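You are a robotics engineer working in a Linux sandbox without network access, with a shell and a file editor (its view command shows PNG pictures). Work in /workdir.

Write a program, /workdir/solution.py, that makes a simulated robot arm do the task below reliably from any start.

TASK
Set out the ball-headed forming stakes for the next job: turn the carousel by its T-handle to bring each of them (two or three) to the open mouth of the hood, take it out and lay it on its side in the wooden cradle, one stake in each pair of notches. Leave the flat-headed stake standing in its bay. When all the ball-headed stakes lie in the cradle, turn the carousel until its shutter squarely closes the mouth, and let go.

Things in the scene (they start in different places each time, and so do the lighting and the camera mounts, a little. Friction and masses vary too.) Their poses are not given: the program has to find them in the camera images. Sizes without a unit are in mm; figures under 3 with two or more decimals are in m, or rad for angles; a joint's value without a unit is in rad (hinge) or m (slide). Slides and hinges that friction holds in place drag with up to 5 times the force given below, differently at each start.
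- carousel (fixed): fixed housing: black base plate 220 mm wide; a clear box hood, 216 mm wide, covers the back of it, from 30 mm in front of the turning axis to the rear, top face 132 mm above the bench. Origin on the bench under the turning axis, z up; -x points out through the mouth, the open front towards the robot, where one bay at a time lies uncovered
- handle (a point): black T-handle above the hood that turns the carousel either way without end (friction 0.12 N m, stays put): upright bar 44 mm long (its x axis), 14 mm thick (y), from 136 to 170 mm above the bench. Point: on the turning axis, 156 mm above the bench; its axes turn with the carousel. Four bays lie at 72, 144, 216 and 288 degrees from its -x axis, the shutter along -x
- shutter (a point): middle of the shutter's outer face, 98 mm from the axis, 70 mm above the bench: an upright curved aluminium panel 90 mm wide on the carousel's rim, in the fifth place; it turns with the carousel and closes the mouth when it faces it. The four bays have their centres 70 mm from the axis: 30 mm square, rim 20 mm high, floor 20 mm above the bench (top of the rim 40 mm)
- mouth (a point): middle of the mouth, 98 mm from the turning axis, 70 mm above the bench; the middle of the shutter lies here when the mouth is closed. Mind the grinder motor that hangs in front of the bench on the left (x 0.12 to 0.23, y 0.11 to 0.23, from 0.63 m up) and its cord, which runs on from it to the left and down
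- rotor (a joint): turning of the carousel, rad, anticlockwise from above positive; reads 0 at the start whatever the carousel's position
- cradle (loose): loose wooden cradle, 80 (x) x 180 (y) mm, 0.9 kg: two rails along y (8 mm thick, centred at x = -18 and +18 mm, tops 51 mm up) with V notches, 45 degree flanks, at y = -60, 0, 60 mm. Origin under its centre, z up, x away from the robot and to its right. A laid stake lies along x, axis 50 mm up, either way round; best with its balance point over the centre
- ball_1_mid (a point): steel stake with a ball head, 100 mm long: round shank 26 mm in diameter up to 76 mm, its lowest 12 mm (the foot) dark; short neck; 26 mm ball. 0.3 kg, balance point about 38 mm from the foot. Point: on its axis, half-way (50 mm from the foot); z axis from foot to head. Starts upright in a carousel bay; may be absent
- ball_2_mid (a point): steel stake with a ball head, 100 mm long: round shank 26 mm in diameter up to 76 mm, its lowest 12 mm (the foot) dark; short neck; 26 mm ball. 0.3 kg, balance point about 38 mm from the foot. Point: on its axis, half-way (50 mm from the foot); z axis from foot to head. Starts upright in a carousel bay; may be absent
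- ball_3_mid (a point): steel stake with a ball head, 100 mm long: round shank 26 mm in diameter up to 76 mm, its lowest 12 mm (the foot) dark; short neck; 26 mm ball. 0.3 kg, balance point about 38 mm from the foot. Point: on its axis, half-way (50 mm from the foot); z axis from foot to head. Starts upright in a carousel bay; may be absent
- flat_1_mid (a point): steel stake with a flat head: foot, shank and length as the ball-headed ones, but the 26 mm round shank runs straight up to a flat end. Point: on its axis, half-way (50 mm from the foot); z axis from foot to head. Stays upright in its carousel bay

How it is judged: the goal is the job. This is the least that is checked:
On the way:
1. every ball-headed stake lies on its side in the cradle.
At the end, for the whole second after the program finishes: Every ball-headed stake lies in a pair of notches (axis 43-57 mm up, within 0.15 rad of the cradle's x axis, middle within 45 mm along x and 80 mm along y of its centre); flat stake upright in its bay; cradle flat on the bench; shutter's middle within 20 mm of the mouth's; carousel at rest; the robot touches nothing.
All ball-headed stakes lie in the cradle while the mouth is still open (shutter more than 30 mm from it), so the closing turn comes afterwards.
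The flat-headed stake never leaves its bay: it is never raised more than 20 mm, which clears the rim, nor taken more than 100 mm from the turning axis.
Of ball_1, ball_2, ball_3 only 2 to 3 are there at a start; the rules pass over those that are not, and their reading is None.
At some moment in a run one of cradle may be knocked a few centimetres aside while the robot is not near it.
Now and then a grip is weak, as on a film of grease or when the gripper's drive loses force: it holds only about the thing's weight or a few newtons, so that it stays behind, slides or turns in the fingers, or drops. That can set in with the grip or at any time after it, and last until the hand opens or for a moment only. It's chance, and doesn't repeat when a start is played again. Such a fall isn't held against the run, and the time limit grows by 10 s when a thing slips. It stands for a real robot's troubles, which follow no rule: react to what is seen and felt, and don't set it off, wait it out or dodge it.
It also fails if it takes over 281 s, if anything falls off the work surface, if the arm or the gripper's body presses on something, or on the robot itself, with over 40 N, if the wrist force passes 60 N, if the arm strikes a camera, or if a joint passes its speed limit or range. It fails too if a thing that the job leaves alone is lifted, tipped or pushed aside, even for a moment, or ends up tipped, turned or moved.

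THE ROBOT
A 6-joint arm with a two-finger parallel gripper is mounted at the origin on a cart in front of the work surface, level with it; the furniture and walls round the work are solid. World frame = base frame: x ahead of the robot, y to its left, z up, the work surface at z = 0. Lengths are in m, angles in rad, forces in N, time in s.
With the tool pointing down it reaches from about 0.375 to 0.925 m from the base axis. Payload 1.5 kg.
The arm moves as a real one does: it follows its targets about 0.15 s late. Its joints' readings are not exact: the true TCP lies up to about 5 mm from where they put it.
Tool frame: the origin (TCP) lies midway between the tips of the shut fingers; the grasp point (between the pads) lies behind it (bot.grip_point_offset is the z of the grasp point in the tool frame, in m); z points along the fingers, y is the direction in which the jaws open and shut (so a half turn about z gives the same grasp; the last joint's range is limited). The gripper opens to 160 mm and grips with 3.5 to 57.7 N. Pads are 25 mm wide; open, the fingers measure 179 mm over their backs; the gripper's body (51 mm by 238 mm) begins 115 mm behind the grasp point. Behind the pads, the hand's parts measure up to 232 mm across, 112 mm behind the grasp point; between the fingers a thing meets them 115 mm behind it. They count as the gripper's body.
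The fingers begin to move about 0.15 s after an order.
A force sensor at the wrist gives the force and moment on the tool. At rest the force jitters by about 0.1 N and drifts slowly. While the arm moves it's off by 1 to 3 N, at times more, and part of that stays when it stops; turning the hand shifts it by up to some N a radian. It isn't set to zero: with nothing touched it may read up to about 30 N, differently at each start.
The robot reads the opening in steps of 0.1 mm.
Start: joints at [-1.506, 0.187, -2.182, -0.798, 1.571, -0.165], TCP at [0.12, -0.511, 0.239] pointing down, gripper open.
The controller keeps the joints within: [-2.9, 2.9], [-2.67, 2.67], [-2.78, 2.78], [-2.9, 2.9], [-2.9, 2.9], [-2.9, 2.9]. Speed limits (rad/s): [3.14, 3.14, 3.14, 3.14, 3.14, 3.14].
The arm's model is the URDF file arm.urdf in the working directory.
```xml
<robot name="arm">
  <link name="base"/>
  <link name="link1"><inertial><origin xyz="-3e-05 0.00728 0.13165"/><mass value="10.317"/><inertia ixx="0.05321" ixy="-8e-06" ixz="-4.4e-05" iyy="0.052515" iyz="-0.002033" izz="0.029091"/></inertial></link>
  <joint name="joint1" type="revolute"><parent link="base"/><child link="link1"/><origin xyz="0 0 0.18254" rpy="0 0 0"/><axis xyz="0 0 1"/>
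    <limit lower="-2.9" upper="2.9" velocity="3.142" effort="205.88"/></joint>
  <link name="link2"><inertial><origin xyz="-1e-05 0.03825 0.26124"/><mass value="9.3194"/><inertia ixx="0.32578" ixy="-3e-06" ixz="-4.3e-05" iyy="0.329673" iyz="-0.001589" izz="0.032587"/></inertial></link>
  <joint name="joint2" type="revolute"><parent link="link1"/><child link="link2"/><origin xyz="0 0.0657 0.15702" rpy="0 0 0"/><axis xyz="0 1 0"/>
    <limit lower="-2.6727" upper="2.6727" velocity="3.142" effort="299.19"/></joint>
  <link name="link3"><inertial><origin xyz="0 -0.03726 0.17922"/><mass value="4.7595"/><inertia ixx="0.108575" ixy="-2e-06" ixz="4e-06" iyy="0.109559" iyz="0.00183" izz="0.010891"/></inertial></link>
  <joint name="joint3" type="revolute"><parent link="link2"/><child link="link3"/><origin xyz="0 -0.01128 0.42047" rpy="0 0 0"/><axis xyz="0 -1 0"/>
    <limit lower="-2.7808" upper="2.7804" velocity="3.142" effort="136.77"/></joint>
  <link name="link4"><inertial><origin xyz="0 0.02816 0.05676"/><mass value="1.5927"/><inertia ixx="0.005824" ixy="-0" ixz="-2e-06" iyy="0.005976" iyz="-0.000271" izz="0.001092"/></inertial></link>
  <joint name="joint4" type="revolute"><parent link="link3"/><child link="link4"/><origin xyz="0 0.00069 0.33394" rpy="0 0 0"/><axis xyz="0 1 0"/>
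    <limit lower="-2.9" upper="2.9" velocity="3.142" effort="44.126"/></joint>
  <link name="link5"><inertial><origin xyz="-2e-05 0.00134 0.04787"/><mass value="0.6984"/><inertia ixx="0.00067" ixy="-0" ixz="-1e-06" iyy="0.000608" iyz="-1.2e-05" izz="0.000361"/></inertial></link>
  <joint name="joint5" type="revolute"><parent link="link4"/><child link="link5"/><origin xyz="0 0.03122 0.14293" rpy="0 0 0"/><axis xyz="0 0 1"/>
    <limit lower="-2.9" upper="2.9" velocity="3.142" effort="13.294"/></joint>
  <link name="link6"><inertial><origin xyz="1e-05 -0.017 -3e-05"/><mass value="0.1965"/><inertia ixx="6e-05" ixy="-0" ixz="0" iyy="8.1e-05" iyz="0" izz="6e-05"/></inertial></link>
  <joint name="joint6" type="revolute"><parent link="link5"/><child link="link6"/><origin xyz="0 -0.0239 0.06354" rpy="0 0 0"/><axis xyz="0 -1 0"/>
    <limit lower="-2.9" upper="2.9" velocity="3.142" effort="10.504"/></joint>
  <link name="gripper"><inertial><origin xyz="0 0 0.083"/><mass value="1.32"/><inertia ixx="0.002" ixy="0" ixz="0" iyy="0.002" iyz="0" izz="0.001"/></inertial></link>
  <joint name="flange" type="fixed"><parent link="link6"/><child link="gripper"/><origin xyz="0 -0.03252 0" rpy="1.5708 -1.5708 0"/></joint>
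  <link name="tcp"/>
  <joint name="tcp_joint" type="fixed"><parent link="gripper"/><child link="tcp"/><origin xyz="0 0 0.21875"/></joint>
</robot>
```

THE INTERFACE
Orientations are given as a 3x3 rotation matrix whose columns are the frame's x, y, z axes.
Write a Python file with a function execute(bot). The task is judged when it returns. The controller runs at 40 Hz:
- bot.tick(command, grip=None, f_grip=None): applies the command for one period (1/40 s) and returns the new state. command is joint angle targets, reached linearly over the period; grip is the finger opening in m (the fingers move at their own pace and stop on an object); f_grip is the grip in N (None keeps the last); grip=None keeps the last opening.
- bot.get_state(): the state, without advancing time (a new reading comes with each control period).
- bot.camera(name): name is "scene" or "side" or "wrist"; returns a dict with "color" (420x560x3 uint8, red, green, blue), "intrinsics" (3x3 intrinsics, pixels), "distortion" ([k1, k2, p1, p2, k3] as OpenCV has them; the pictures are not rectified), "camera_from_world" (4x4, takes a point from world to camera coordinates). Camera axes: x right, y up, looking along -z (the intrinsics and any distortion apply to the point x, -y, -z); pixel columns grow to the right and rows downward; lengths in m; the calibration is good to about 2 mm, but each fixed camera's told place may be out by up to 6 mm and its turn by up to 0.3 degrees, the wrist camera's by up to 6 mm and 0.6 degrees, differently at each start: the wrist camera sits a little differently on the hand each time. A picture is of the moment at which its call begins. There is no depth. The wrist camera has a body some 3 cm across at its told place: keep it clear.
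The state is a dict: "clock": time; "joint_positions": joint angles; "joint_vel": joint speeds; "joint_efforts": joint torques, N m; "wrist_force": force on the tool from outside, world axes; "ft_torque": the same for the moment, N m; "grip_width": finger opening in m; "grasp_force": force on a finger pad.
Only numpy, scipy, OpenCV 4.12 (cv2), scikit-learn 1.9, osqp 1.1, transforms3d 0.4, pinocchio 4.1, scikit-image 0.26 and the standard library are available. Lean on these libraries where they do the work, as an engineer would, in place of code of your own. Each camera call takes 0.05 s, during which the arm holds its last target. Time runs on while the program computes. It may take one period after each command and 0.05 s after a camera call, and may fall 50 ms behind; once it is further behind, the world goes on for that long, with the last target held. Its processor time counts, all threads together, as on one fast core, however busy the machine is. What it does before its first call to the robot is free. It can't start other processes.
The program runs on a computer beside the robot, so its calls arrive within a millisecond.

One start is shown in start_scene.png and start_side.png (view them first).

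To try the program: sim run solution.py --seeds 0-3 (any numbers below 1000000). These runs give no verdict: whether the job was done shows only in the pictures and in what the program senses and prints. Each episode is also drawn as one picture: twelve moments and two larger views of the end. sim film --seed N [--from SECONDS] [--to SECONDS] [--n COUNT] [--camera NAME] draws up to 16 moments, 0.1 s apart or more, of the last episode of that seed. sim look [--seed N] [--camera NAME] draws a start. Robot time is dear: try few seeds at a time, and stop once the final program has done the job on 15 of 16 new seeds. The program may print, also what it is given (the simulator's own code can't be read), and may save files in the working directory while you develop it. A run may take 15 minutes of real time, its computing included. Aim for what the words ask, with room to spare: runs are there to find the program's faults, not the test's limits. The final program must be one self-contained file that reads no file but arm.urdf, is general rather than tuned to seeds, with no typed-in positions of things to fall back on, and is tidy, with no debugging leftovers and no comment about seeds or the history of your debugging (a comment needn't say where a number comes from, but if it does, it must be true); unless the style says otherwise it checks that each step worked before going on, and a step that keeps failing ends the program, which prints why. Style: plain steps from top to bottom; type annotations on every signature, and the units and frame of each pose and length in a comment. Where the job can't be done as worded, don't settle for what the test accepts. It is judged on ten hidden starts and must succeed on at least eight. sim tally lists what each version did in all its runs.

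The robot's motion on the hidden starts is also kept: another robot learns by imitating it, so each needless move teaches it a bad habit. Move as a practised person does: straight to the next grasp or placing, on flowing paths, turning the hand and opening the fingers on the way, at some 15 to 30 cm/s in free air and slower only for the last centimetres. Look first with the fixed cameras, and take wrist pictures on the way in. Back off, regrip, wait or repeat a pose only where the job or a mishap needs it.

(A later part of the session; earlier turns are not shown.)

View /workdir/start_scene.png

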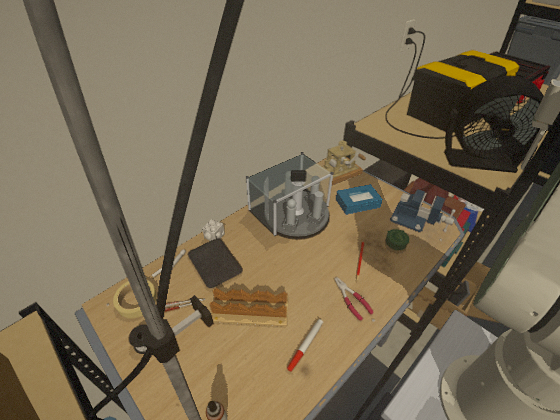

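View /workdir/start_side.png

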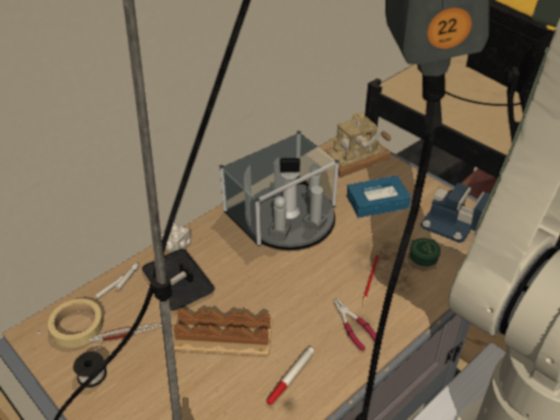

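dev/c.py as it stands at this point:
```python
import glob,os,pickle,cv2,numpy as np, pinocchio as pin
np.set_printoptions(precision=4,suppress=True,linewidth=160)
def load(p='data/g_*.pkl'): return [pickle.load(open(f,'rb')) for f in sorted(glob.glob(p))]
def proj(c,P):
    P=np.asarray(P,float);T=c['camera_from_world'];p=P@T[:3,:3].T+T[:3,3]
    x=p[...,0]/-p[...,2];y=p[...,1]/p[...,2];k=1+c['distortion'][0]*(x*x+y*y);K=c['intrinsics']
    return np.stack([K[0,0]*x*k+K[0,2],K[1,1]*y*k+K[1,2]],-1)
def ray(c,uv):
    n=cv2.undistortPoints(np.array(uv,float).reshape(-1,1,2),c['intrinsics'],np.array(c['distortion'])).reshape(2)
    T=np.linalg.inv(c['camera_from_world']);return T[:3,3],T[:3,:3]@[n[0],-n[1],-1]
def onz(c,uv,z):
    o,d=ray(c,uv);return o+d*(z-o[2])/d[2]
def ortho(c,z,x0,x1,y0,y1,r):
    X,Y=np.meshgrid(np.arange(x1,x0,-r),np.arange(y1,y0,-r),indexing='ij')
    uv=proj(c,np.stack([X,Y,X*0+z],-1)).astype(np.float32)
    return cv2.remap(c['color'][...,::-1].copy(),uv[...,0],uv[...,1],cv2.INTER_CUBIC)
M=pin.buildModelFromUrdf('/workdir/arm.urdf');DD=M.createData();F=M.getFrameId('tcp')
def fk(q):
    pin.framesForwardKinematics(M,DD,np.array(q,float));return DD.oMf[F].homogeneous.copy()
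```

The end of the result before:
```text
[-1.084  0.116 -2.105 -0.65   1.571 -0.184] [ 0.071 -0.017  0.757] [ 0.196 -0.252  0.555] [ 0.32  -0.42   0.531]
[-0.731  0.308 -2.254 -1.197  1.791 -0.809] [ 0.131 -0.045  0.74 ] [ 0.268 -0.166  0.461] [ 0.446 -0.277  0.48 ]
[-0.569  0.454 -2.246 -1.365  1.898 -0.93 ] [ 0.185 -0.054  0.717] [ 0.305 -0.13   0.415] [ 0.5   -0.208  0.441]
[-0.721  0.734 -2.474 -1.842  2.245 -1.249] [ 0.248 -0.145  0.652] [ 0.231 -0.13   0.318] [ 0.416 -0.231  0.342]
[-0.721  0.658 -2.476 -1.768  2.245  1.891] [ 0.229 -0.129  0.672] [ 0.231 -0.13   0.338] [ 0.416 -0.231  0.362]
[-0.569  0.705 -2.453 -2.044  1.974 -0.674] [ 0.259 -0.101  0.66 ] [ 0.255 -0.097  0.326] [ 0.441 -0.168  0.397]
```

```bash
cd /workdir; sim run dev/ex2.py --seeds 1; cat > dev/v2.py <<'E'
from c import *
L,S=pickle.load(open('data/ex2.pkl','rb'))
T=[cv2.resize(s['wrist']['color'][...,::-1],None,fx=1.5,fy=1.5,interpolation=cv2.INTER_CUBIC) for s in S[:6]]
cv2.imwrite('pics/a.png',np.vstack([np.hstack(T[i:i+2]) for i in (0,2,4)]))
for s in S: print(s['cmd']-s['state']['joint_positions'],s['state']['joint_efforts'],s['state']['wrist_force'],s['state']['ft_torque'],s['state']['grip_width'])
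E
python dev/v2.py
```

View /workdir/pics/a.png

```text
seed 1: ran (42.9 s)
  peaks (forces smoothed over 0.04 s; joint_speed as a share of its limit): {'wrist_N': 1.76, 'joint_speed': 0.62}
  printed:
    touch [-2.70158550e-01  5.36206572e-01 -2.20005793e+00 -2.22008431e+00
      1.56997499e+00  7.58097205e-06] [[2.66, -46.04], [2.66, -46.02], [2.67, -46.01], [2.65, -46.13], [2.69, -46.5], [2.71, -47.11]]
    touch [-1.20225021e-01  6.17156026e-01 -2.19999358e+00 -2.29993645e+00
      1.57000666e+00  2.38364159e-05] [[2.5, -48.51], [2.49, -48.48], [2.49, -48.46], [2.49, -48.54], [2.53, -49.04], [2.57, -49.89]]
    touch [-1.00872341e-01  1.04952589e+00 -2.19995793e+00 -2.69998956e+00
      1.57004414e+00  1.26833413e-05] [[3.18, -53.05], [3.18, -52.86], [3.2, -52.65], [3.19, -52.45], [3.18, -52.27], [3.18, -52.08]]
seed 1 drawn, picture: /workdir/pics/film_14_1.png
1 run
[ 0.0012  0.0002  0.0016 -0.0003  0.     -0.0001] [  1.5296 -28.7117  23.6533  -4.6538  -0.1294  -0.1356] [  2.4544 -11.2461  -5.0382] [ 0.031   0.0262 -0.0227] 0.09996999999999999
[ 0.001   0.     -0.002  -0.0013  0.0012 -0.0011] [  1.9474 -34.3024  14.9594  -6.0129   0.534   -0.1503] [ 2.0228 -9.5646 -5.1451] [-0.0079  0.4722 -0.1558] 0.060059999999999995
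[ 0.0008  0.0008 -0.0002 -0.0001  0.0004 -0.0001] [  2.9599 -36.956   16.0458  -6.0901   0.6745  -0.1359] [ 1.4782 -9.2644 -5.162 ] [-0.1856  0.5597 -0.1637] 0.05005
[-0.001   0.0002 -0.0024 -0.0007  0.0012 -0.0005] [ -3.202  -44.481    2.45    -6.0322   1.1971  -0.1212] [ 0.4269 -9.4583 -5.0983] [-0.4204  0.7824 -0.1507] 0.05005
[-0.0001 -0.0001  0.0004  0.0007  0.      0.0012] [ -3.4252 -45.2524   4.6154  -4.8068   1.1928   0.1387] [ -0.5005 -12.2674  -6.9543] [-0.6234  0.6274  0.128 ] 0.026
[ 0.0011  0.0006  0.0004 -0.0008 -0.001  -0.0014] [  3.043  -39.8355   6.7238  -6.025    0.4164  -0.156 ] [ 1.6793 -9.4259 -4.6243] [-0.0739  0.8098 -0.1613] 0.00052
[ 0.0001  0.003   0.0001 -0.0005  0.0001 -0.    ] [  2.6526 -42.3916  13.609   -3.6553  -0.1382   0.0495] [ 1.0152 -9.6118 -5.3967] [ 0.4714  1.198  -0.1161] 0.00052
[ 0.      0.0031  0.0001 -0.0003 -0.     -0.    ] [  2.5375 -44.589   12.1471  -3.6254   0.0638  -0.0542] [ 0.0944 -9.3439 -4.9754] [ 0.2963  1.2257 -0.1176] 0.00052
[-0.0029  0.0004 -0.      0.      0.0002 -0.    ] [ -0.5949 -50.4116   0.38    -4.7069  -0.1312  -0.0471] [  0.2577 -10.3096  -3.7702] [ 0.2429  1.1635 -0.1504] 0.00052
```

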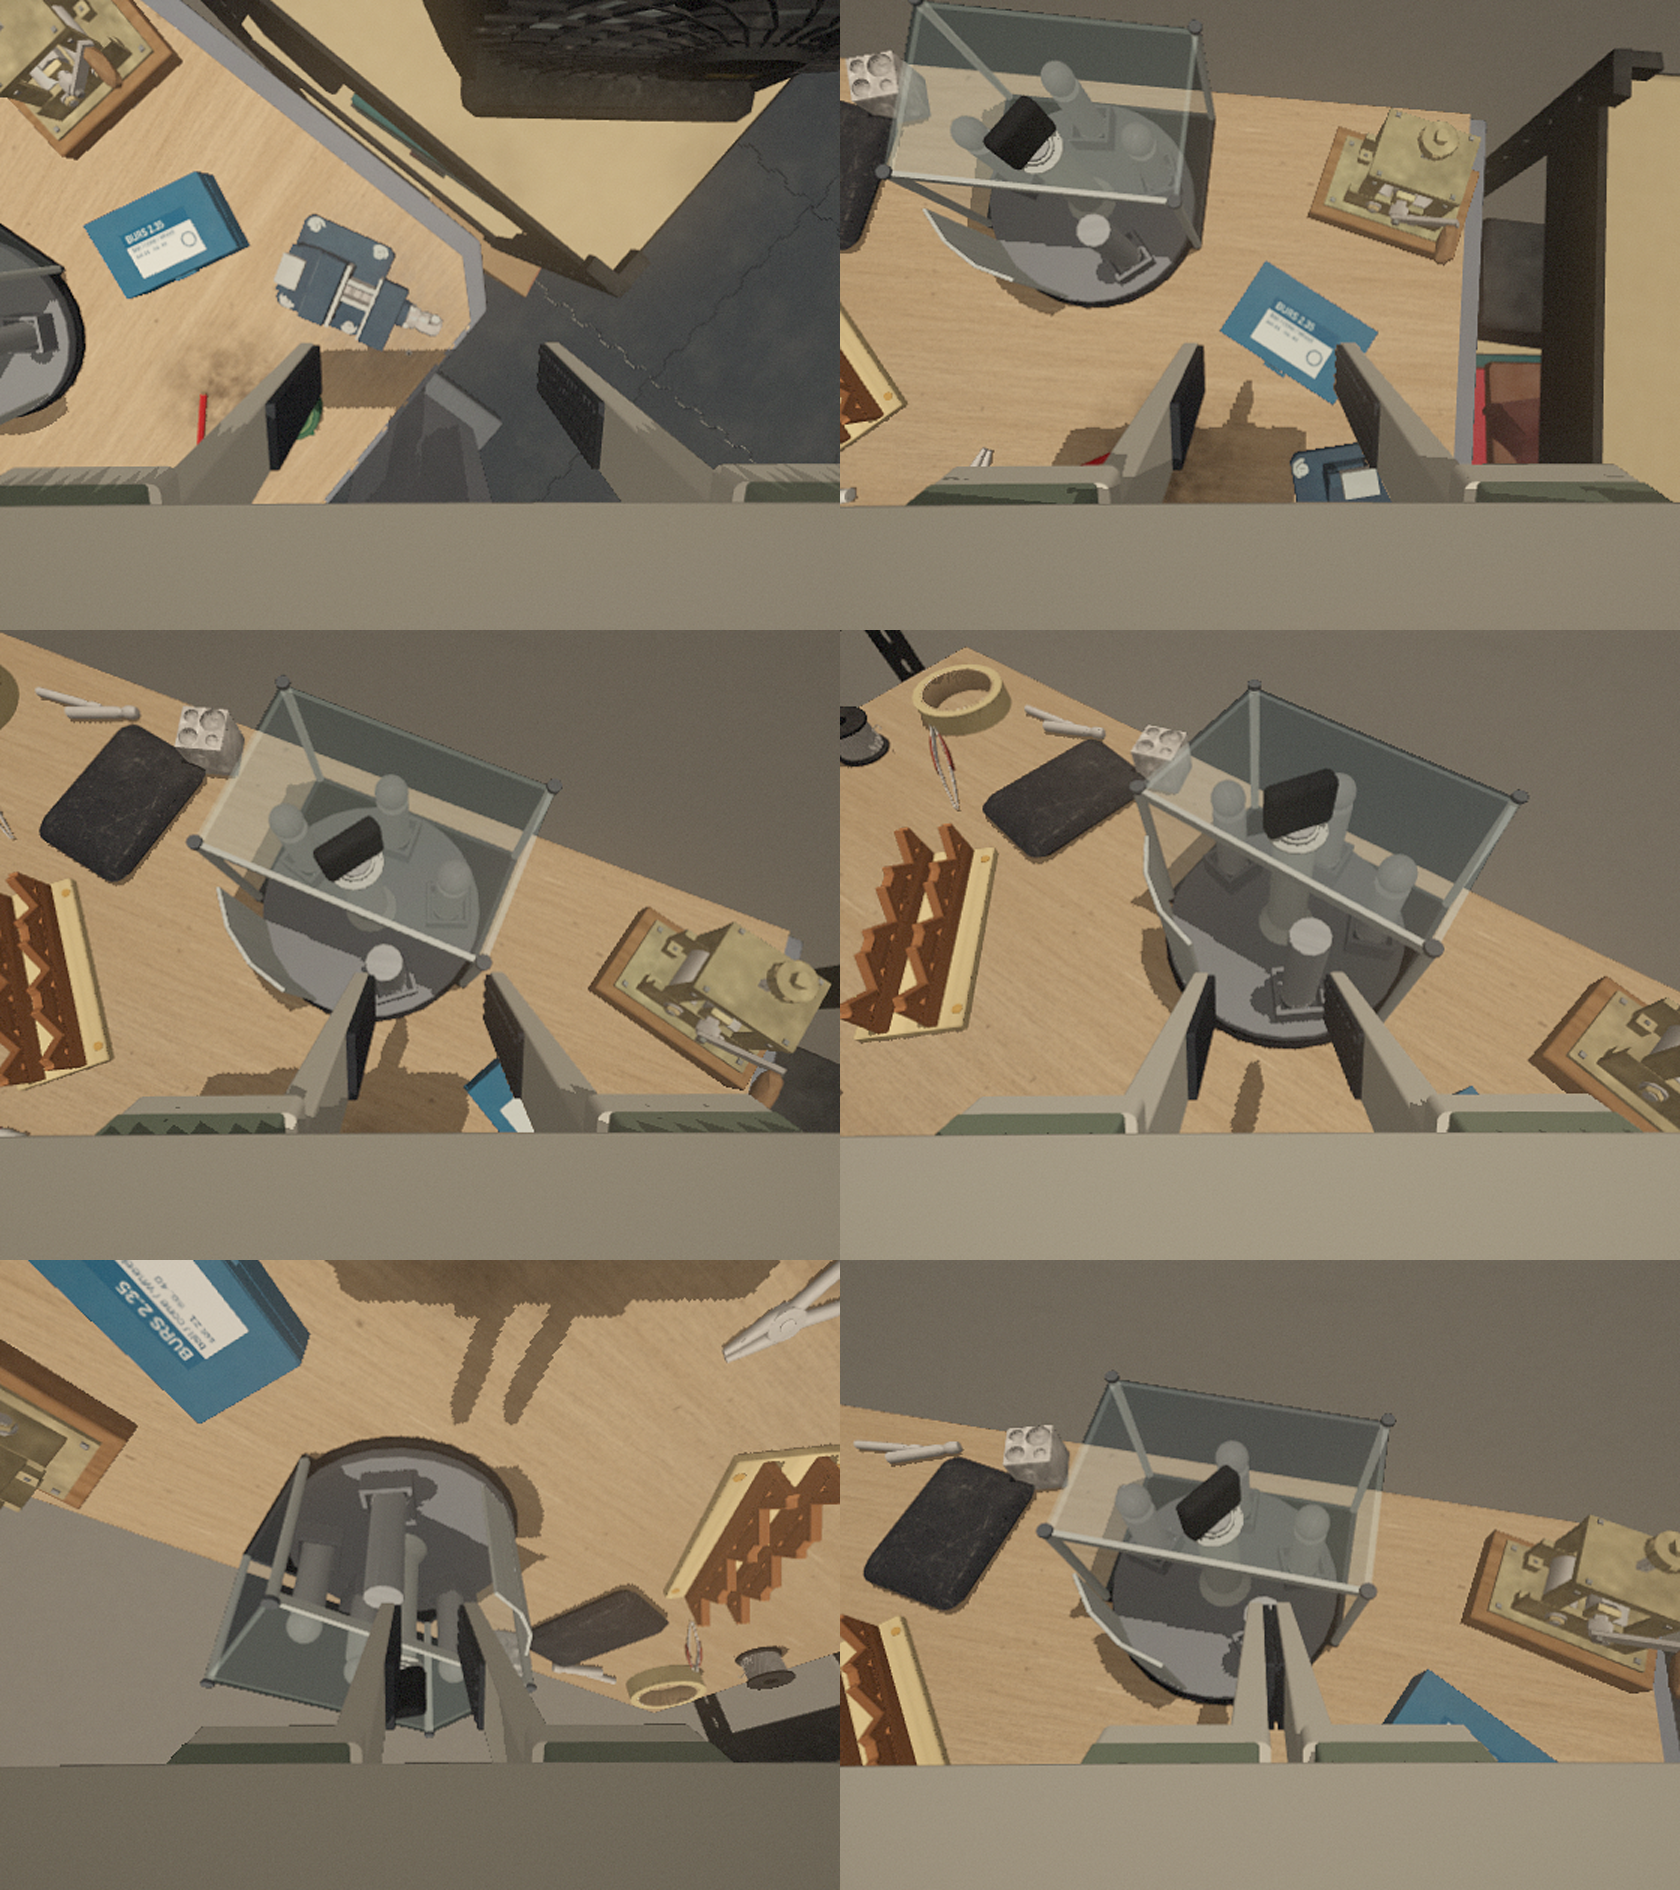

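```bash
cd /workdir; cat > dev/v3.py <<'E'
from c import *
D=load();L,S=pickle.load(open('data/ex2.pkl','rb'))
T=[]
for d in D[:8]+S[1:5]:
    c=dict(d['wrist']);c['camera_from_world']=c['camera_from_world']@fk(d['state']['joint_positions'])
    im=cv2.resize(c['color'][...,::-1],None,fx=4,fy=4,interpolation=cv2.INTER_CUBIC)
    w=d['state']['grip_width']/2;t=[]
    for s in(-1,1):
        P=proj(c,[(.0125,s*w,0),(-.0125,s*w,0),(-.0125,s*w,-.05),(.0125,s*w,-.05)])*4+1.5
        cv2.polylines(im,[np.round(P).astype(np.int32)],True,(0,255,0),1)
    for s in(-1,1):
        u=int(proj(c,(0,s*w,-.03))[0]*4);t.append(im[880:1360,u-160:u+160])
    T.append(np.hstack(t))
cv2.imwrite('pics/a.png',np.vstack([np.hstack(T[i:i+3]) for i in (0,3,6,9)]))
c=np.array([l[0] for l in L]);q=np.array([l[1]['joint_positions'] for l in L]);t=np.array([l[1]['clock'] for l in L])
for i in range(0,56,2):print(round(t[i],3),c[i,[0,5]],q[i,[0,5]],L[i][1]['grip_width'],L[i][1]['wrist_force'])
print(S[1]['wrist']['camera_from_world']@fk(S[1]['state']['joint_positions']))
print(S[4]['wrist']['camera_from_world']@fk(S[4]['state']['joint_positions']))
E
python dev/v3.py
```

View /workdir/pics/a.png

```text
0.025 [-1.5054 -0.1652] [-1.5062 -0.1652] 0.1599 [  1.976  -12.1534  -5.6824]
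0.075 [-1.4994 -0.1655] [-1.5062 -0.1652] 0.1599 [  2.0697 -12.2935  -5.3718]
0.125 [-1.4881 -0.166 ] [-1.5058 -0.1652] 0.1599 [  0.3232 -12.0595  -5.0828]
0.175 [-1.4719 -0.1667] [-1.5024 -0.1651] 0.15847 [  0.7424 -11.166   -5.8502]
0.225 [-1.4517 -0.1676] [-1.4945 -0.1656] 0.15170999999999998 [  0.8303 -12.3597  -6.2099]
0.275 [-1.428  -0.1687] [-1.4819 -0.1662] 0.14273999999999998 [  1.2117 -11.8011  -6.571 ]
0.325 [-1.4014 -0.1699] [-1.4649 -0.167 ] 0.13299 [  0.9862 -12.1115  -5.4834]
0.375 [-1.3726 -0.1711] [-1.4441 -0.1679] 0.12297999999999999 [  0.1929 -12.7578  -6.0351]
0.425 [-1.3422 -0.1725] [-1.4202 -0.169 ] 0.11296999999999999 [  1.4372 -12.2641  -4.9864]
0.475 [-1.3109 -0.1739] [-1.3936 -0.1701] 0.10477999999999998 [  1.7355 -11.41    -5.3638]
0.525 [-1.2793 -0.1753] [-1.3649 -0.1714] 0.10165999999999999 [  1.6663 -11.0422  -5.2644]
0.575 [-1.2479 -0.1767] [-1.3347 -0.1727] 0.10061999999999999 [  2.683  -11.1414  -4.6712]
0.625 [-1.2176 -0.178 ] [-1.3037 -0.1741] 0.10022999999999999 [  1.9561 -11.1737  -5.6877]
0.675 [-1.1888 -0.1793] [-1.2725 -0.1754] 0.1001 [  1.8178 -11.7364  -6.2211]
0.725 [-1.1622 -0.1805] [-1.2418 -0.1768] 0.09996999999999999 [  2.5156 -11.8253  -7.1854]
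0.775 [-1.1385 -0.1815] [-1.2121 -0.1781] 0.09996999999999999 [  2.9241 -10.9676  -6.8761]
0.825 [-1.1182 -0.1824] [-1.1841 -0.1793] 0.09996999999999999 [  2.869  -11.3395  -5.7341]
0.875 [-1.1021 -0.1832] [-1.1584 -0.1804] 0.09996999999999999 [  2.9964 -11.0572  -5.4593]
0.925 [-1.0907 -0.1837] [-1.1357 -0.1814] 0.09996999999999999 [  2.7815 -10.6893  -6.072 ]
0.975 [-1.0847 -0.1839] [-1.1166 -0.1822] 0.09996999999999999 [  4.2107 -10.8177  -5.3637]
1.025 [-1.084 -0.184] [-1.1018 -0.1829] 0.09996999999999999 [  3.3879 -10.5065  -5.1963]
1.075 [-1.084 -0.184] [-1.092  -0.1833] 0.09996999999999999 [ 3.5015 -9.7664 -5.1798]
1.125 [-1.084 -0.184] [-1.0872 -0.1836] 0.09996999999999999 [  3.5046 -10.6254  -5.4931]
1.175 [-1.084 -0.184] [-1.0854 -0.1837] 0.09996999999999999 [  2.8375 -10.7811  -5.5202]
1.225 [-1.084 -0.184] [-1.0851 -0.1838] 0.09996999999999999 [  2.5501 -11.0908  -5.4664]
1.275 [-1.084 -0.184] [-1.0852 -0.1838] 0.09996999999999999 [  2.4596 -11.0771  -5.3097]
1.475 [-1.0833 -0.1851] [-1.0852 -0.1839] 0.09996999999999999 [  2.6603 -11.0997  -5.1291]
1.525 [-1.0783 -0.194 ] [-1.0852 -0.1842] 0.09996999999999999 [  2.5331 -11.4562  -5.1474]
[[-0.0008  1.     -0.0008  0.0079]
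 [ 0.9779  0.0009  0.2089 -0.0226]
 [ 0.2089 -0.0006 -0.9779 -0.2084]
 [ 0.      0.      0.      1.    ]]
[[-0.0008  1.     -0.0008  0.0079]
 [ 0.9779  0.0009  0.2089 -0.0226]
 [ 0.2089 -0.0006 -0.9779 -0.2084]
 [ 0.      0.      0.      1.    ]]
```

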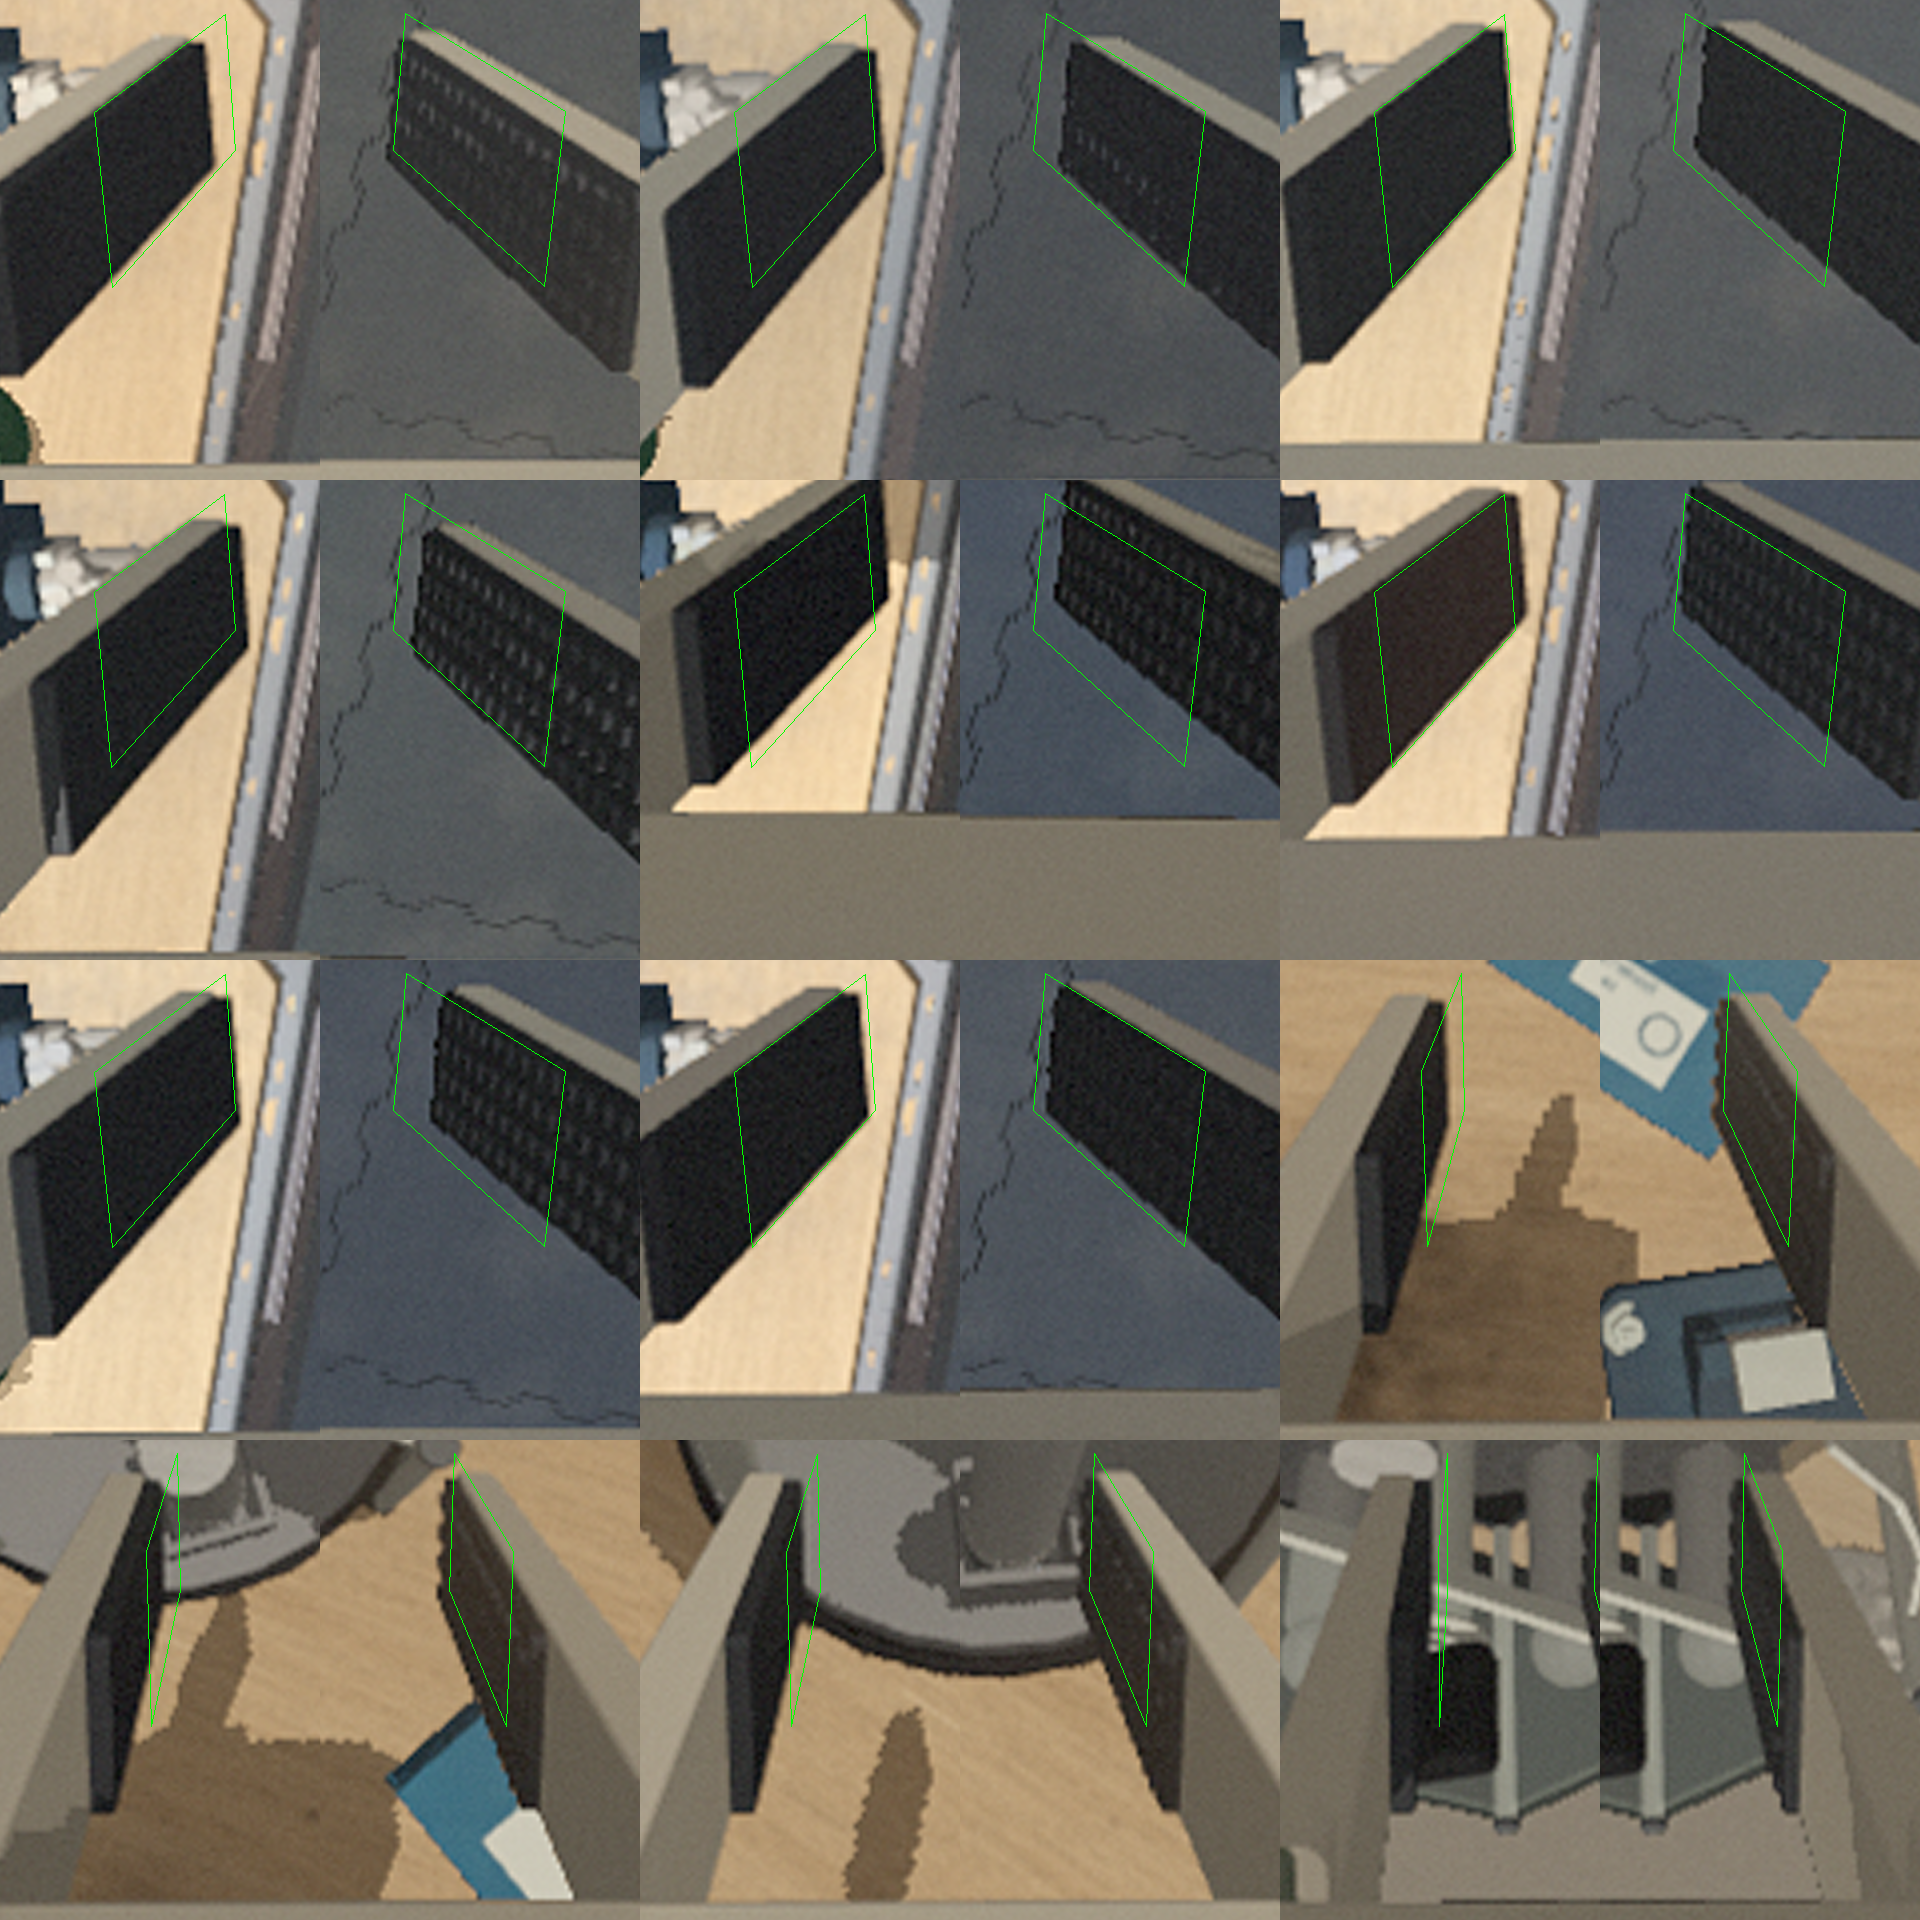

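```bash
cd /workdir; cat > dev/padfit.py <<'E'
from c import *
from scipy.optimize import least_squares
from scipy.spatial.transform import Rotation as Ro
from scipy.ndimage import map_coordinates as mc
D=load()
def segs(g,w):
    xt,xr,zr,t,zb=g;S=[]
    for s in(-1,1):
        P=np.array([(xt,s*(w+t),0),(xr,s*(w+t),zr),(-xr,s*(w+t),zr),(-xr,s*w,zr),(-xt,s*w,0),(xt,s*w,0)])
        for a,b in((0,1),(1,2),(3,4),(4,5)): S.append((P[a],P[b]) if s>0 else (P[b],P[a]))
    S.append((np.array([.0255,-.06,zb]),np.array([.0255,.06,zb])))
    f=np.linspace(.1,.9,12)[:,None]
    return np.vstack([a+(b-a)*f for a,b in S]),np.vstack([(b-a)/np.linalg.norm(b-a)+0*f for a,b in S])
def cam(d,e):
    c=dict(d['wrist']);E=np.eye(4);E[:3,:3]=Ro.from_rotvec(e[3:]).as_matrix();E[:3,3]=e[:3]
    c['camera_from_world']=E@c['camera_from_world']@fk(d['state']['joint_positions']);return c
x=np.r_[.011,.0125,-.072,.003,-.1265,np.zeros(6*len(D))]
for R in(16,10,6,4,3,2):
    O=[]
    for i,d in enumerate(D):
        c=cam(d,x[5+6*i:11+6*i]);P,T=segs(x[:5],d['state']['grip_width']/2);u=proj(c,P);t=proj(c,P+T*1e-4)-u;t/=np.linalg.norm(t,axis=1)[:,None];n=np.c_[t[:,1],-t[:,0]]
        g=np.log(cv2.GaussianBlur(c['color'].astype(np.float32).mean(2),(0,0),.8)+40)
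        s=np.arange(-R,R+.1,.25);U=u[:,None]+n[:,None]*s[None,:,None]
        gr=np.gradient(mc(g,[U[...,1],U[...,0]],order=3),axis=1);gr[-12:]=np.abs(gr[-12:])
        k=gr.argmax(1);O.append((u+n*s[k][:,None],n))
    def res(x):
        r=[]
        for i,d in enumerate(D):
            e=x[5+6*i:11+6*i];r.append(((proj(cam(d,e),segs(x[:5],d['state']['grip_width']/2)[0])-O[i][0])*O[i][1]).sum(1));r.append(e/np.array([.003]*3+[.005]*3)*.7)
        return np.concatenate(r)
    o=least_squares(res,x,loss='soft_l1',f_scale=.5,x_scale=.001,max_nfev=15);x=o.x;print(x[:5],np.median(np.abs(o.fun)))
print(x[5:].reshape(-1,6)*1000,x[5:].reshape(-1,6).mean(0)*1000)
T=[]
for i,d in enumerate(D[:6]):
    c=cam(d,x[5+6*i:11+6*i]);im=cv2.resize(c['color'][...,::-1],None,fx=4,fy=4,interpolation=cv2.INTER_CUBIC)
    for p in proj(c,segs(x[:5],.08)[0])*4+1.5:cv2.circle(im,tuple(np.round(p).astype(int).tolist()),1,(0,255,0),-1)
    T.append(np.hstack([im[860:1380,400:760],im[860:1380,1560:1920]]))
cv2.imwrite('pics/a.png',np.vstack([np.hstack(T[i:i+2]) for i in (0,2,4)]))
L,S=pickle.load(open('data/ex2.pkl','rb'))
cv2.imwrite('pics/b.png',cv2.resize(S[3]['wrist']['color'][20:300,:480,::-1],None,fx=4,fy=4,interpolation=cv2.INTER_CUBIC))
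E
python dev/padfit.py
```

View /workdir/pics/a.png

View /workdir/pics/b.png

```text
[ 0.0109  0.0109 -0.0648  0.0033 -0.1197] 0.28056386199302
[ 0.0107  0.0108 -0.0639  0.0038 -0.1199] 0.16389214003260164
[ 0.0107  0.0108 -0.064   0.0038 -0.1196] 0.20588620591435355
[ 0.0107  0.0108 -0.064   0.0038 -0.1196] 0.2022433478030867
[ 0.0107  0.0108 -0.064   0.0038 -0.1196] 0.21195069930433405
[ 0.0107  0.0108 -0.064   0.0038 -0.1197] 0.20711504316257104
[[ -2.559   -1.7068   2.6412  -9.7581   0.9484   3.812 ]
 [  4.2089  -3.1029   3.2392  -7.8443   6.3805   4.5641]
 [  2.1507  -2.9062   5.5015   9.0579   3.3129   1.2593]
 [ -1.1262  -2.7577  -1.2163 -11.098  -14.3788   2.5915]
 [  3.0873   4.0244   1.3867  -0.3462  -0.4516  -5.4035]
 [  1.3148  -1.642   -0.943   17.3511  -0.3316   5.5856]
 [  3.6499  -2.5873   7.0557   1.6251   2.4763   2.8312]
 [ -0.8083  -1.1381   3.9358  -2.3689  -3.3606   4.745 ]
 [ -0.9355  -0.4315   3.2173 -12.202   -3.9592  -6.8162]
 [  3.8486  -1.7572   4.4546   3.9178  -1.1984  -0.5648]
 [ -2.2478   0.0399  -1.8014 -19.2764   1.9366   4.2111]
 [  2.2485  -5.5198  -0.4675   3.1037  -7.4017  -3.5261]] [ 1.0693 -1.6238  2.2503 -2.3199 -1.3356  1.1074]
```

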